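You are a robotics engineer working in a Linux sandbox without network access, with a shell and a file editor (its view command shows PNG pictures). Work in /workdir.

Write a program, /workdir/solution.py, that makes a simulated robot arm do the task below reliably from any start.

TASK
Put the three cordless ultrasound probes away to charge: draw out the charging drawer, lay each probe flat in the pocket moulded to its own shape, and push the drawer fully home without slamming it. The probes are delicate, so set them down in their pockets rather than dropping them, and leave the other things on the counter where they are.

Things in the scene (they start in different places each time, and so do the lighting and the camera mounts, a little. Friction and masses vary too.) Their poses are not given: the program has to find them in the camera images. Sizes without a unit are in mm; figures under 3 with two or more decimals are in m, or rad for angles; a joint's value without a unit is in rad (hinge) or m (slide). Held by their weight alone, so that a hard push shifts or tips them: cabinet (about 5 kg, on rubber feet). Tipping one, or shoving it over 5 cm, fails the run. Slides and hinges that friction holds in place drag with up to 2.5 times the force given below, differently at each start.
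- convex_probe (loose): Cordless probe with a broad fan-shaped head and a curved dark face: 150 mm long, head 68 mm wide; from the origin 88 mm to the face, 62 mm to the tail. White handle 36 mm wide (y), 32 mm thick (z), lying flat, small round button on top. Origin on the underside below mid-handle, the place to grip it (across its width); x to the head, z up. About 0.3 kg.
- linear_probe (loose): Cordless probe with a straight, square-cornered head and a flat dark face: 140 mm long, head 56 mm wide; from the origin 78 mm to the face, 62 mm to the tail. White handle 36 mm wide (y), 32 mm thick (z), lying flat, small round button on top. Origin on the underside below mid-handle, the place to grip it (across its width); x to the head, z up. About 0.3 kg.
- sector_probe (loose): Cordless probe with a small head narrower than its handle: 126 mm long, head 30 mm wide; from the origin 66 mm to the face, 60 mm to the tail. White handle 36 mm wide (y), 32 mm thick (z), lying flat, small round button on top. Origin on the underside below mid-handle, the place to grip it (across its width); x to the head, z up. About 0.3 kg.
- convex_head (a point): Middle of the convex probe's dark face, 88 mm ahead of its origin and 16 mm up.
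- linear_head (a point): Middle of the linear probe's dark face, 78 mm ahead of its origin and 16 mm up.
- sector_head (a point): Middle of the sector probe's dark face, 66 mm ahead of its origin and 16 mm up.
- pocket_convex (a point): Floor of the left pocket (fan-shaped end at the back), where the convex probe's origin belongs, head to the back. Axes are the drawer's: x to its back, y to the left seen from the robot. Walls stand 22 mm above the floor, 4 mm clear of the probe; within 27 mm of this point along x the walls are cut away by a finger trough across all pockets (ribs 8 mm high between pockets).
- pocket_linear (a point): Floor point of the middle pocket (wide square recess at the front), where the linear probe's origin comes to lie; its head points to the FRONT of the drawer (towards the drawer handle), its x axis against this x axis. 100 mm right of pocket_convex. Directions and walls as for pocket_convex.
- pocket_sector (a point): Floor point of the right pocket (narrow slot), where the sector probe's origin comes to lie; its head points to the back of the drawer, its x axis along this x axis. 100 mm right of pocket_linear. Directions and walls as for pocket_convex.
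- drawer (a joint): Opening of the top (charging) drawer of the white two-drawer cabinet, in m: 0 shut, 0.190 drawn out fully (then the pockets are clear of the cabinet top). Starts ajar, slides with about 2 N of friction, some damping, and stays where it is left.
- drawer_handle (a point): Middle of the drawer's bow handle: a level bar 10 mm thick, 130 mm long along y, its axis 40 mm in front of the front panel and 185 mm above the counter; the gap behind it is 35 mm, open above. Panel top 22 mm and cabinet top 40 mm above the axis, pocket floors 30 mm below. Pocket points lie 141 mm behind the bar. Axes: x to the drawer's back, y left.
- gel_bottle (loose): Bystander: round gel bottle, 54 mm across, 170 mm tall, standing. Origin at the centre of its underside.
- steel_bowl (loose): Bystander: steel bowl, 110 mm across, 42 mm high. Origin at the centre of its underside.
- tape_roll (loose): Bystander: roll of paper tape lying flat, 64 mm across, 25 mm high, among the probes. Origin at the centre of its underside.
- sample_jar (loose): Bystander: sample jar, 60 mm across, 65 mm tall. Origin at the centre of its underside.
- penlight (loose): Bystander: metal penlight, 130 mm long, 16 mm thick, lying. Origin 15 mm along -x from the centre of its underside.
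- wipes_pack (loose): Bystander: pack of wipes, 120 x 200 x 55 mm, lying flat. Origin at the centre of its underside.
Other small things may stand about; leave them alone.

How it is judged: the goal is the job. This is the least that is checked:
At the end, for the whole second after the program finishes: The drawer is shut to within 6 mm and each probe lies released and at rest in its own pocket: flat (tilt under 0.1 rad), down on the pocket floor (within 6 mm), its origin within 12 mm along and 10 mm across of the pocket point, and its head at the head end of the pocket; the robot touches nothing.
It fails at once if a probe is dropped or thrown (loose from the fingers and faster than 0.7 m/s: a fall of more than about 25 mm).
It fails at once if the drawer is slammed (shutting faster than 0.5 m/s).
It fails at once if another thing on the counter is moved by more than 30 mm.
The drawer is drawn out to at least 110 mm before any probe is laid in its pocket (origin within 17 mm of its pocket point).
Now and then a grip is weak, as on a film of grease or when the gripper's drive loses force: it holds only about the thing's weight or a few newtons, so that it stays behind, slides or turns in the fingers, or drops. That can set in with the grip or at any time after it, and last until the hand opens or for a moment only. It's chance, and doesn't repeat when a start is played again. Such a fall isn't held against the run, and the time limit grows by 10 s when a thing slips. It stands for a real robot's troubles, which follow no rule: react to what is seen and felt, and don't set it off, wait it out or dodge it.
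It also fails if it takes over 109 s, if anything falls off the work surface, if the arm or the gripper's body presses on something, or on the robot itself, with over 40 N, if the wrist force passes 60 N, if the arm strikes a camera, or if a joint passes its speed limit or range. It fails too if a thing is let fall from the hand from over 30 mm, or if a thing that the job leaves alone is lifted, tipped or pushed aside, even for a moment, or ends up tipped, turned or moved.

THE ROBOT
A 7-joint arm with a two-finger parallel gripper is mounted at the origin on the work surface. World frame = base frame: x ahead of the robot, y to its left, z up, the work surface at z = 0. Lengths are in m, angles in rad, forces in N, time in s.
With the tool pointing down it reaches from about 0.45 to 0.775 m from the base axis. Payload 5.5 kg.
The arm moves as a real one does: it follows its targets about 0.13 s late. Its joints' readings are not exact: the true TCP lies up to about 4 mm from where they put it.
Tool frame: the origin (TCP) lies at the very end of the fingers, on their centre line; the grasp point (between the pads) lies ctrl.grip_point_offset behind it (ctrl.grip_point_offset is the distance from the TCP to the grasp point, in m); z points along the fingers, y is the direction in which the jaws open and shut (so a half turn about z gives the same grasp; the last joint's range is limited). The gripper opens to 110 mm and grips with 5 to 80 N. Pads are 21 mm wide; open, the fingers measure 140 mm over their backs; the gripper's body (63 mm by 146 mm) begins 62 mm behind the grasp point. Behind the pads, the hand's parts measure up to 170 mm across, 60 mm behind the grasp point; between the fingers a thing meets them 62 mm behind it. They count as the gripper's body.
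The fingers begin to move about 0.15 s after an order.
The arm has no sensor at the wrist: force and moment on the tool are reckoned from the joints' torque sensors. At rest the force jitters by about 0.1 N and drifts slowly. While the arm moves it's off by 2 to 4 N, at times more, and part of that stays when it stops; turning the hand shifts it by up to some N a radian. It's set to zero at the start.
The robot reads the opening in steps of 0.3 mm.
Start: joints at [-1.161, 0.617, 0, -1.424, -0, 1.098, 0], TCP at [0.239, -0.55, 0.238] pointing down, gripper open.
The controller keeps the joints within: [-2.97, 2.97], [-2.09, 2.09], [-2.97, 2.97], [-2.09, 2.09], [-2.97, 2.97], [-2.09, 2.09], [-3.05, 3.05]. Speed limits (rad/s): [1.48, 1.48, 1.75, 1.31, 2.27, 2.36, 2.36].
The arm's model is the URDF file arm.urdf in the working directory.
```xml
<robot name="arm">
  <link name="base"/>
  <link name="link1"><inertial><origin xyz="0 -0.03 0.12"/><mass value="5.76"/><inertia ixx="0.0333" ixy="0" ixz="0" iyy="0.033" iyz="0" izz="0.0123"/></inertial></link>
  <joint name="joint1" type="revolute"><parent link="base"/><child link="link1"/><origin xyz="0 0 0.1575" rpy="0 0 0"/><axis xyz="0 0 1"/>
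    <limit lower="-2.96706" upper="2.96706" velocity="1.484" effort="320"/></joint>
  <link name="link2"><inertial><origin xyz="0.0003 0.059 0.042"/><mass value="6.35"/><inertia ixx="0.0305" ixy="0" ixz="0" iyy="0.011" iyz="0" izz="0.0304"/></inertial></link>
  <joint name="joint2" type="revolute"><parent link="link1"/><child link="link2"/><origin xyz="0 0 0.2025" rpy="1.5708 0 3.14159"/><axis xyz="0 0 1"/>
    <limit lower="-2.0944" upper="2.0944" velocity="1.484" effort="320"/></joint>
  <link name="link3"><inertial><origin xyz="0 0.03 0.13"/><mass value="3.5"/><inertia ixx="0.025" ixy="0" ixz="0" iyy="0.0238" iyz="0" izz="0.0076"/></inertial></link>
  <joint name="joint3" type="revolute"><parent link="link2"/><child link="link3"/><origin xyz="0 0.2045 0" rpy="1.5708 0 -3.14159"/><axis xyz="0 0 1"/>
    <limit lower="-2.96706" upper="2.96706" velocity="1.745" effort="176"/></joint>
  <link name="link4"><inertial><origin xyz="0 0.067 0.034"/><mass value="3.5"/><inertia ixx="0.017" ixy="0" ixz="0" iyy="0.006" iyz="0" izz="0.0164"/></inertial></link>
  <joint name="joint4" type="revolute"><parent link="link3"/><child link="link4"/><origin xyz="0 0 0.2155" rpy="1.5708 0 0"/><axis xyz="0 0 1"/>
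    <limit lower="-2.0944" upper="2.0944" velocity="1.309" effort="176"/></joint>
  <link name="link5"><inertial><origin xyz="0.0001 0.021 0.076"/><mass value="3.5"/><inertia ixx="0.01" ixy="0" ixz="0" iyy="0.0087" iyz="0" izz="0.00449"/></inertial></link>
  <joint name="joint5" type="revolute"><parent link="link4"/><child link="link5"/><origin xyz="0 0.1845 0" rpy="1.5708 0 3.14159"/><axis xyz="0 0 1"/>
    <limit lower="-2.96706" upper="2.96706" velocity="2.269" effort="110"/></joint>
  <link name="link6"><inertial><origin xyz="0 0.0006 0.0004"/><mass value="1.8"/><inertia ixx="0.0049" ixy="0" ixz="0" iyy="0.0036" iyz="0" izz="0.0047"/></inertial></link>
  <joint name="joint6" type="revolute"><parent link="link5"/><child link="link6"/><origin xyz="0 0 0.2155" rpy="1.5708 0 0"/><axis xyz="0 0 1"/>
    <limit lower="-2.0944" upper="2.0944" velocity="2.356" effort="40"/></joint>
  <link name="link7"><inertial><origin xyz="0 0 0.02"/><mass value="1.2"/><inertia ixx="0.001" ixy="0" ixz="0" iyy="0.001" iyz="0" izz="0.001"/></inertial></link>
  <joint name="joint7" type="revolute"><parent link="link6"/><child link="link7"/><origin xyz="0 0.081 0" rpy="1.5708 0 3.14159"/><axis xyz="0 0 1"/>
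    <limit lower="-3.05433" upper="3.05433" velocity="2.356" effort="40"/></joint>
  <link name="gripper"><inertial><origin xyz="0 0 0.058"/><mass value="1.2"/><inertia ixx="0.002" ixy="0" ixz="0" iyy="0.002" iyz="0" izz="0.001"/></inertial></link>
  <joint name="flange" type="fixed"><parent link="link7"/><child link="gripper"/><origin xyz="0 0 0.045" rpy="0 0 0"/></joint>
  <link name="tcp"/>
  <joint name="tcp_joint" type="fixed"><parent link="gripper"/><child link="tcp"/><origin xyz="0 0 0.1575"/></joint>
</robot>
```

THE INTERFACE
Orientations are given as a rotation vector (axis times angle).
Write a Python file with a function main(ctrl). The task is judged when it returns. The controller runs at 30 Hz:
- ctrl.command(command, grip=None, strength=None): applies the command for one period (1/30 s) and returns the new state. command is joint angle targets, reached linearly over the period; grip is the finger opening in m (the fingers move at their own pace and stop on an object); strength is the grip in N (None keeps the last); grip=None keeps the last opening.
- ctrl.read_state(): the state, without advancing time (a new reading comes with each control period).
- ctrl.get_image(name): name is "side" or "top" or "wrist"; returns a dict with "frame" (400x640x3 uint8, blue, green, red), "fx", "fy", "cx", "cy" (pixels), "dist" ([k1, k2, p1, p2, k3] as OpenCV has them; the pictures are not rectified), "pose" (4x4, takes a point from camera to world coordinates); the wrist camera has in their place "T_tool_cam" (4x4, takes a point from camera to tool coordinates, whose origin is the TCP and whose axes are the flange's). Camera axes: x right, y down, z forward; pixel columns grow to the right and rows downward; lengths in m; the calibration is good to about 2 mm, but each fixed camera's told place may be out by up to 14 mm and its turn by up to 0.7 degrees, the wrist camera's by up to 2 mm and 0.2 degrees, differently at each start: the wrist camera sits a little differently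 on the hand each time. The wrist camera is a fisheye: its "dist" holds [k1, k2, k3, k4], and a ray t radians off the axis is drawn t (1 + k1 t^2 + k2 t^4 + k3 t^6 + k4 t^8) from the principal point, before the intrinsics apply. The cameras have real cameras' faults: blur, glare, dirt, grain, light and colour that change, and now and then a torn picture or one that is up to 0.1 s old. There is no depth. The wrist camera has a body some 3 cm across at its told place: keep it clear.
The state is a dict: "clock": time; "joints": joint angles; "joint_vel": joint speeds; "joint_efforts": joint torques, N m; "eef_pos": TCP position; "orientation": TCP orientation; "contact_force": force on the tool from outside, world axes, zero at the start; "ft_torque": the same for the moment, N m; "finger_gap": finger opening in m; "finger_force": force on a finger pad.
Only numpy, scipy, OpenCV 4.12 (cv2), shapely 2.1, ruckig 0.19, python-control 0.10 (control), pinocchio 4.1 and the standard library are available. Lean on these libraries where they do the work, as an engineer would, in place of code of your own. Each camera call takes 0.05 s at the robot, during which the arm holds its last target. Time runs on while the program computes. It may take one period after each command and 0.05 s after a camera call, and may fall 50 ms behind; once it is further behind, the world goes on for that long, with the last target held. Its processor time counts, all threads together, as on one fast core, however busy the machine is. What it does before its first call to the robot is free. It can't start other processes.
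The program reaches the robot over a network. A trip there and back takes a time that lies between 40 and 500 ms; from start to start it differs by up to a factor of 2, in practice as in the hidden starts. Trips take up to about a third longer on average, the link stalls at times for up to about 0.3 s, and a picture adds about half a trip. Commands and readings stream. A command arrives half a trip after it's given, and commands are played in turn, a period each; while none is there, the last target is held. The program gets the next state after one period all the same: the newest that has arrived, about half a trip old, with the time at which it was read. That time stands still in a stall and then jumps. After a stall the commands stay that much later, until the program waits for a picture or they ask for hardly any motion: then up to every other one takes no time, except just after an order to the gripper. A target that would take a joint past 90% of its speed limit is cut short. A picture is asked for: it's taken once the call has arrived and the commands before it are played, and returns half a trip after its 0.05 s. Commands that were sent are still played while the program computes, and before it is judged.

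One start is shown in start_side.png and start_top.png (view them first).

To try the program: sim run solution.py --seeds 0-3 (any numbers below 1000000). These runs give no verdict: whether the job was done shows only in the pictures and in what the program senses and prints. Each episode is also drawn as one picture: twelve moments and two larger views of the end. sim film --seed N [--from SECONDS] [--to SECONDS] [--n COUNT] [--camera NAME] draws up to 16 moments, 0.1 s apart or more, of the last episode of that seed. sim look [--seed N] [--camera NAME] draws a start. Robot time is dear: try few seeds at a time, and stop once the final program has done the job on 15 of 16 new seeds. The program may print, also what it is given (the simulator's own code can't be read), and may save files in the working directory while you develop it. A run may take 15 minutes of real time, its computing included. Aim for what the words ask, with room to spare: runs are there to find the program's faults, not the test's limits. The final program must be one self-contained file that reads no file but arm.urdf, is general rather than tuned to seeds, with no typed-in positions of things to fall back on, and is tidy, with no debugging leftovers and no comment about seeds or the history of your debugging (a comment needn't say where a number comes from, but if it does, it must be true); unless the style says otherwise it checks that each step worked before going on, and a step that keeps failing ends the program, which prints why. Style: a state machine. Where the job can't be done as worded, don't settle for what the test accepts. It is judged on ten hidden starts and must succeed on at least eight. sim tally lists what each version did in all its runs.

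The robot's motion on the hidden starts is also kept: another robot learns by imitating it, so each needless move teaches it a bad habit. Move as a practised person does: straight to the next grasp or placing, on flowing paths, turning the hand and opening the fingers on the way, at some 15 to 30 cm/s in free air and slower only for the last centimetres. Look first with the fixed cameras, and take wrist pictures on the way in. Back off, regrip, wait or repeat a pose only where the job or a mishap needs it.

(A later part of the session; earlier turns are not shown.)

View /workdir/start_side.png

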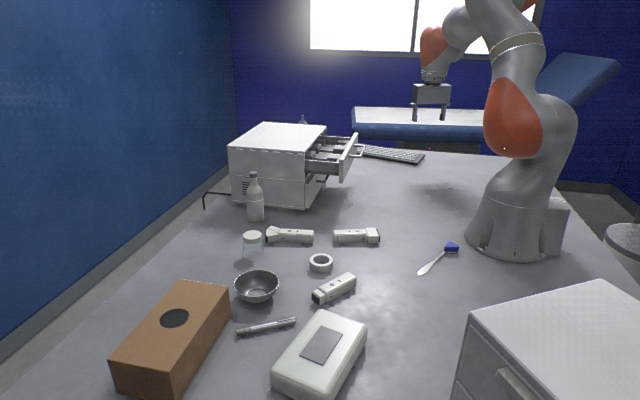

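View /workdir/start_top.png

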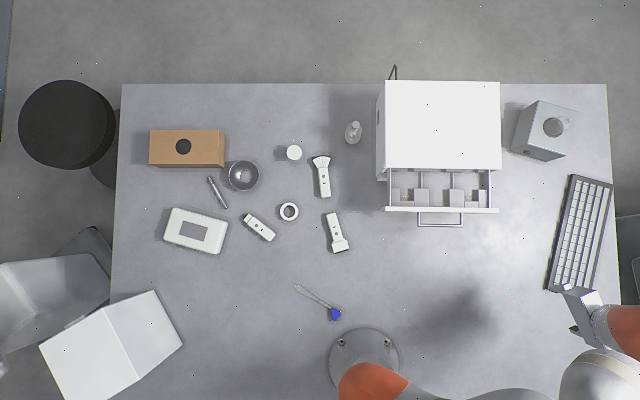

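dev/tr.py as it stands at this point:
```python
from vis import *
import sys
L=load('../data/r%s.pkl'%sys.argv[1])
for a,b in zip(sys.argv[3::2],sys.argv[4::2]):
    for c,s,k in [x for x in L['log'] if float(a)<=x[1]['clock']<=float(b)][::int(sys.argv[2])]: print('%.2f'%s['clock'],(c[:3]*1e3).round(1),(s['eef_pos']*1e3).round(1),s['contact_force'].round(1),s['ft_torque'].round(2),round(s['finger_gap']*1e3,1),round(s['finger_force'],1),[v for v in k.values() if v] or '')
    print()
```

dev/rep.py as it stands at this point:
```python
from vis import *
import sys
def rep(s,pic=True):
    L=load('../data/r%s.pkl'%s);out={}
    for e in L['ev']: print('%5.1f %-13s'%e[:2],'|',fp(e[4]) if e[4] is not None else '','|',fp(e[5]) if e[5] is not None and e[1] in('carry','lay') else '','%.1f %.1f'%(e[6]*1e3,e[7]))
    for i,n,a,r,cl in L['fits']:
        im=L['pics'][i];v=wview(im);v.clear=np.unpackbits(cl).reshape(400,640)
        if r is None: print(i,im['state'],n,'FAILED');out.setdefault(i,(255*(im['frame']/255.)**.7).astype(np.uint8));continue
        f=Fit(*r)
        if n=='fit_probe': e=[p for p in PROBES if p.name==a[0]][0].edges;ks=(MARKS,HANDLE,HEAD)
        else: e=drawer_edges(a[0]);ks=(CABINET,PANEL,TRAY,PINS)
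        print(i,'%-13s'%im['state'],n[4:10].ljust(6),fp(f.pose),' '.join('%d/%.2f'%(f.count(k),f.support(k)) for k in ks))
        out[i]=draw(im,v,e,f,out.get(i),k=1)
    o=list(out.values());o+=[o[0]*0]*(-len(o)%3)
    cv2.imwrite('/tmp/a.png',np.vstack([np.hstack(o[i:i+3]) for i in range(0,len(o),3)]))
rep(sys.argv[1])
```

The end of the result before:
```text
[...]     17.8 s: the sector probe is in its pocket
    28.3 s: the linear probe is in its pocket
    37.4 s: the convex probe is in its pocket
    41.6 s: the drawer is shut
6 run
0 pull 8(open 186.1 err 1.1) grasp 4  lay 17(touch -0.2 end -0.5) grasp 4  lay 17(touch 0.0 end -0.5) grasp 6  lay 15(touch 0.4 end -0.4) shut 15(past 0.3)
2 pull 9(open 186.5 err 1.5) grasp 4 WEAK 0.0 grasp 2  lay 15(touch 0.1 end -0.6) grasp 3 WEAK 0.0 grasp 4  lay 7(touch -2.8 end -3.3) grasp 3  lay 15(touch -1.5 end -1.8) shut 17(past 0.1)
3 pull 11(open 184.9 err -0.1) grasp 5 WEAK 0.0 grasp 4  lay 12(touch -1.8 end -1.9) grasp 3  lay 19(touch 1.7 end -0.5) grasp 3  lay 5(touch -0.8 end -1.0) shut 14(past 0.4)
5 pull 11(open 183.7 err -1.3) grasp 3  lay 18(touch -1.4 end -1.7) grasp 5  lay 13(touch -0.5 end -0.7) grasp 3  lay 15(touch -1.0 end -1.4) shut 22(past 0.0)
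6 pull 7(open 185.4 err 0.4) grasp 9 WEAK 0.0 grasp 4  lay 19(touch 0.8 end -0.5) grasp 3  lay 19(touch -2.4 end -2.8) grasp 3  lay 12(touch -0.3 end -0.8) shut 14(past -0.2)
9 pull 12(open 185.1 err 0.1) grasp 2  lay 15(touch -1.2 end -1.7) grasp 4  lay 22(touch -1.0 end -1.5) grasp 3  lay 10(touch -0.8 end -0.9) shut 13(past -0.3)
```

```bash
cd /workdir/dev; python3 tr.py 2 2 10.2 11.4 24.7 26 | cut -c1-130;  python3 tr.py 3 2 9.7 10.8| cut -c1-130; python3 tr.py 6 2 10.1 11.3| cut -c1-130; python3 rep.py 2 | tail -16
```

View /tmp/a.png

```text
10.22 [621.8 178.9  13.2] [621.7 178.9  17.9] [ 0.4  0.7 -1.4] [-0.06  0.01 -0.02] 55.9 0.0 
10.28 [621.8 178.9  13.2] [621.6 178.9  15.1] [ 0.1  0.7 -1.6] [-0.07  0.01  0.  ] 55.9 0.0 
10.33 [621.8 178.9  13.2] [621.7 178.9  14.1] [ 0.4  0.7 -1.2] [-0.08  0.02 -0.01] 55.9 0.0 
10.35 [621.8 178.9  13.2] [621.7 178.9  13.9] [ 0.2  0.8 -1.1] [-0.08  0.02 -0.01] 55.9 0.0 
10.47 [621.8 178.9  13.2] [621.7 178.9  13.3] [ 0.4 -0.1  0.6] [-0.18  0.01  0.  ] 35.9 25.0 
10.55 [621.8 178.9  13.6] [621.8 178.9  13.3] [-0.9  0.3  2.2] [-0.18  0.22  0.  ] 35.9 25.0 
10.57 [621.8 178.9  15.8] [621.8 178.9  13.3] [-0.9  0.2  2.4] [-0.19  0.23 -0.  ] 35.9 25.0 
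10.64 [621.8 178.9  21.8] [621.8 178.9  13.3] [-0.8  0.3  2.5] [-0.18  0.21 -0.01] 35.9 25.0 
10.72 [621.8 178.9  31.8] [621.8 178.9  13.3] [-0.1  0.5  0.8] [-0.13  0.1  -0.03] 35.9 19.8 
10.82 [621.8 178.9  45.8] [621.8 178.9  13.3] [ 0.6  0.5 -2.1] [-0.08 -0.03 -0.01] 35.9 19.4 
10.88 [621.6 178.1  62.7] [621.7 178.9  13.6] [ 0.1  0.6 -3.5] [-0.09 -0.01  0.01] 35.9 19.4 
10.93 [621.  175.1  80.3] [621.6 178.9  14.7] [ 0.5  0.2 -4.3] [-0.09  0.01 -0.02] 35.9 19.4 
10.98 [619.9 169.4  97.2] [621.5 178.9  17.9] [ 0.5  0.1 -4.6] [-0.06  0.03 -0.05] 35.9 19.4 
11.05 [618.2 161.1 113. ] [621.5 178.9  24.6] [ 0.5  0.7 -4.9] [-0.09  0.03 -0.02] 35.9 19.4 
11.15 [616.2 150.9 127.8] [621.6 178.8  41.8] [ 0.3  2.3 -2.5] [-0.12  0.    0.03] 31.2 0.0 
11.22 [614.3 141.4 140.7] [621.5 178.   57.1] [-0.   2.2 -0.7] [ 0.01 -0.02  0.03] 28.8 0.0 
11.28 [613.2 136.1 147.9] [621.2 175.5  73.7] [0.  3.3 1.1] [ 0.08 -0.05  0.04] 28.1 0.0 
11.35 [613.  135.1 149.3] [620.3 170.7  90.4] [ 0.2  2.2 -0.4] [-0.01 -0.02  0.02] 28.1 0.0 [0.056, 25.0]

24.70 [446.8 353.6  11.8] [446.7 353.6  18.6] [-1.2  0.9 -0.6] [-0.   -0.03  0.01] 55.9 0.0 
24.73 [446.8 353.6  11.8] [446.7 353.6  16.5] [-1.8  0.7 -0.6] [ 0.01 -0.05  0.06] 55.9 0.0 
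24.77 [446.8 353.6  11.8] [446.7 353.6  14.9] [-2.1  1.4 -0.4] [-0.02 -0.06  0.03] 55.9 0.0 
24.90 [446.8 353.6  11.8] [446.7 353.6  12.3] [-1.6  0.8  0.8] [ 0.04 -0.01  0.04] 55.9 0.0 
24.93 [446.8 353.6  11.8] [446.8 353.6  12.1] [-1.7  0.8  0.9] [ 0.03 -0.02  0.05] 54.2 0.0 
25.01 [446.8 353.6  11.8] [446.8 353.6  11.9] [-0.5  1.3  1.7] [0.9  0.82 0.09] 36.3 5.6 
25.06 [446.8 353.6  12.2] [446.8 353.6  11.9] [-2.3  0.2  3.7] [-0.12  0.08  0.03] 35.9 25.0 
25.06 [446.8 353.6  14.5] [446.8 353.6  11.9] [-2.3  0.2  3.7] [-0.12  0.08  0.03] 35.9 25.0 
25.23 [446.8 353.6  20.4] [446.8 353.6  11.9] [-2.1  0.6  2.2] [-0.08 -0.01  0.04] 35.9 19.8 
25.29 [446.8 353.6  30.4] [446.8 353.7  11.9] [-1.8  0.7  2. ] [-0.06 -0.06  0.04] 35.9 16.0 
25.37 [446.8 353.6  44.4] [446.8 353.6  11.9] [-1.7  0.7  1.7] [-0.06 -0.07  0.04] 35.9 15.8 
25.42 [447.  352.6  61.3] [446.8 353.6  11.9] [-1.3  0.9 -1. ] [-0.01 -0.13  0.04] 35.9 15.8 
25.49 [447.6 348.2  78.5] [446.7 353.6  12.9] [-1.5  0.5 -1.5] [-0.06 -0.16  0.06] 35.9 15.8 
25.55 [449.  339.4  93.8] [446.7 353.5  15.4] [-1.3  0.3 -2.2] [-0.07 -0.14  0.05] 35.9 15.8 
25.62 [450.9 326.8 106.2] [446.6 353.5  21.3] [-2.   0.9 -3.4] [-0.05 -0.09  0.05] 35.9 15.8 
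25.68 [453.2 312.2 116.4] [446.6 353.5  29.5] [-1.6  1.  -3.7] [-0.02 -0.06  0.03] 35.9 15.8 
25.75 [455.5 297.2 126.1] [446.7 353.3  44.1] [-1.6  2.3 -1.6] [-0.04 -0.07 -0.01] 30.5 0.0 
25.82 [457.6 283.7 134.7] [447.2 351.4  61.7] [-1.2  3.6 -0.2] [ 0.04 -0.03 -0.05] 28.5 0.0 
25.89 [458.8 276.2 139.5] [448.1 346.4  77.8] [-0.9  3.9  0.8] [ 0.07 -0.01 -0.05] 28.1 0.0 
25.96 [459.  274.7 140.5] [449.6 337.7  92.4] [-1.4  3.7  1.7] [ 0.07 -0.01 -0.03] 28.1 0.0 [0.056, 25.0]

9.72 [439.9  99.6  12.2] [439.8  99.6  12.6] [-1.8 -0.3 -0.8] [-0.02  0.08  0.03] 55.9 0.0 
9.78 [439.9  99.6  12.2] [439.9  99.6  12.4] [-1.8 -0.3 -0.6] [-0.02  0.07  0.02] 46.8 0.0 
9.85 [439.9  99.6  12.2] [439.9  99.6  12.3] [-2.6 -0.6  3.4] [-0.13  0.3   0.02] 35.9 25.0 
9.92 [439.9  99.6  12.6] [439.9  99.6  12.3] [-2.9 -0.4  4.2] [-0.13  0.29  0.01] 35.9 25.0 
10.00 [439.9  99.6  14.9] [439.9  99.6  12.3] [-3.1 -0.5  4.6] [-0.15  0.32  0.01] 35.9 25.0 
10.07 [439.9  99.6  20.8] [439.9  99.6  12.3] [-2.  -0.4  0.2] [-0.11  0.1   0.04] 35.9 10.0 
10.12 [439.9  99.6  30.8] [439.9  99.6  12.2] [-1.9 -0.4 -0.2] [-0.11  0.09  0.05] 35.9 8.5 
10.18 [439.9  99.6  44.8] [439.9  99.6  12.4] [-1.7 -0.4 -1.9] [-0.09  0.06  0.04] 35.9 8.3 
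10.24 [440.   99.2  61.7] [439.8  99.6  13.3] [-1.7 -0.7 -3.1] [-0.08  0.06  0.06] 35.9 8.2 
10.31 [440.3  97.6  79.6] [439.7  99.6  16.4] [-2.3 -0.2 -4.4] [0.01 0.06 0.05] 35.9 8.2 
10.40 [441.   94.4  97.3] [439.7  99.6  26.1] [-2.5  0.7 -5.6] [0.11 0.04 0.01] 35.9 8.2 
10.47 [441.9  89.8 114.6] [439.8  99.6  37.5] [-3.7 -0.4 -3.5] [-0.04  0.16  0.04] 32.9 0.0 
10.53 [443.2  83.9 131.6] [440.   99.4  50.3] [-2.2  0.6 -2.9] [0.03 0.07 0.01] 29.5 0.0 
10.61 [444.1  79.5 143.3] [440.5  98.   70.9] [-1.8  0.8 -2.4] [0.05 0.02 0.01] 28.1 0.0 
10.65 [444.5  77.6 148.4] [440.9  96.6  81.7] [-2.3  0.3 -2.6] [0.   0.   0.02] 28.1 0.0 
10.72 [444.5  77.7 148.1] [441.6  93.9  96.8] [-1.3 -0.  -2.9] [-0.01 -0.04  0.03] 28.1 0.0 
10.78 [444.3  78.6 146. ] [442.2  90.1 111.5] [-2.2  0.1 -2. ] [-0.01  0.06  0.03] 28.1 0.0 

10.11 [609.4 132.5  12.6] [609.3 132.5  14.4] [-4.8  1.9  0.1] [0.38 0.55 0.76] 55.9 0.0 
10.20 [609.4 132.5  12.6] [609.3 132.5  13. ] [-4.6  1.3  1.2] [0.35 0.45 0.65] 55.6 0.0 
10.28 [609.4 132.5  12.6] [609.4 132.5  12.7] [-9.9 -6.7  2.7] [-0.4   0.97  0.66] 37.6 0.5 
10.33 [609.4 132.5  12.7] [609.4 132.5  12.7] [-5.6  1.   4.2] [0.29 0.68 0.66] 35.9 25.0 
10.39 [609.4 132.5  13.7] [609.4 132.5  12.7] [-6.   0.8  4.8] [0.25 0.75 0.65] 35.9 25.0 
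10.47 [609.4 132.5  17.7] [609.4 132.5  12.7] [-6.1  0.7  5.1] [0.24 0.76 0.66] 35.9 25.0 
10.48 [609.4 132.5  25.7] [609.4 132.5  12.7] [-5.3  0.9  3.6] [0.26 0.6  0.64] 35.9 25.0 
10.59 [609.4 132.5  37.7] [609.4 132.5  12.7] [-5.6  0.8  3.6] [0.27 0.64 0.63] 35.9 25.0 
10.62 [609.4 132.3  53.4] [609.4 132.5  12.7] [-5.   1.   2.2] [0.3  0.55 0.63] 35.9 25.0 
10.68 [609.2 131.   71. ] [609.4 132.5  12.8] [-4.6  1.3 -1.4] [0.37 0.46 0.66] 35.9 25.0 
10.80 [608.6 127.6  88.6] [609.3 132.5  13.9] [-4.7  1.7 -2.4] [0.4  0.49 0.68] 35.9 25.0 
10.87 [607.7 121.9 105.6] [609.2 132.5  16.8] [-4.6  1.5 -3.7] [0.3  0.57 0.62] 35.9 25.0 
10.94 [606.5 114.4 121.9] [609.1 132.5  24.1] [-5.6  0.3 -4.5] [0.05 0.83 0.54] 35.9 25.0 
11.01 [605.1 105.7 137.6] [609.2 132.5  34.6] [-5.   0.8 -4.8] [0.08 0.79 0.55] 34.9 24.8 
11.05 [603.7  96.9 153.2] [609.2 132.3  43. ] [-4.7 -0.2 -1.9] [-0.09  0.75  0.39] 30.8 0.0 
11.12 [602.4  89.  167.3] [609.3 131.6  58.6] [-4.  -0.  -0.8] [-0.09  0.63  0.29] 28.8 0.0 
11.21 [601.7  84.6 175.1] [608.8 128.2  81.8] [-2.7  0.7 -0.2] [-0.    0.43  0.22] 28.1 0.0 
11.28 [601.5  83.8 176.7] [608.2 123.4  98.8] [-3.7  0.9  0.9] [0.1  0.46 0.35] 28.1 0.0 [0.056, 25.0]

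1 sight_drawer  drawer   522.7  -208.0     0.8   -10.4     0.0     0.0    63.1 60/0.97 100/1.00 37/0.77 36/1.00
2 pull          drawer   401.3  -186.0    -0.0   -10.5     0.0     0.0   185.0 0/0.00 55/0.98 44/0.64 32/0.89
3 sight_probe   probe    619.8   179.1     0.2    -5.4     0.0     0.0 28/1.00 67/0.96 12/1.00
4 sight_probe   probe    620.3   180.9    -0.1    -5.4    -0.9     0.5 28/1.00 67/0.96 12/1.00
5 sight_pocket  probe    521.3  -308.0   267.5   -10.5     1.7     0.0 28/1.00 8/0.53 6/0.50
5 sight_pocket  drawer   401.3  -185.9     0.4   -10.4     0.0     0.0   186.0 32/0.97 25/1.00 103/0.87 32/0.94
6 release       probe    521.6  -309.8   155.2   -10.2     0.6     0.0 28/1.00 34/0.85 12/1.00
7 sight_probe   probe    450.5   358.3    -1.2  -128.6     0.0     0.0 28/1.00 48/0.83 33/1.00
8 sight_probe   probe    448.1   359.4    -3.3  -128.4    -1.0    -0.1 28/1.00 54/0.82 33/1.00
9 sight_pocket  probe    540.1  -210.1   269.5   169.6     0.6     0.0 28/1.00 23/0.74 0/0.00
9 sight_pocket  drawer   401.7  -186.1     0.3   -10.5     0.0     0.0   185.9 41/0.87 53/1.00 110/0.94 18/1.00
10 release       probe    541.7  -212.4   154.3   168.9    -0.3     0.0 28/1.00 54/0.96 0/0.00
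11 sight_probe   probe    450.2    95.4    -1.7    58.3     0.0     0.0 28/1.00 70/0.97 44/1.00
12 sight_pocket  probe    557.9  -111.9   268.2   -10.9     1.4     0.0 20/1.00 9/0.82 44/1.00
12 sight_pocket  drawer   401.5  -185.9     0.5   -10.5     0.0     0.0   186.0 35/1.00 21/0.95 28/0.76 0/0.00
13 release       probe    558.1  -113.3   155.1   -10.4     0.8     0.0 20/1.00 36/1.00 44/1.00
```

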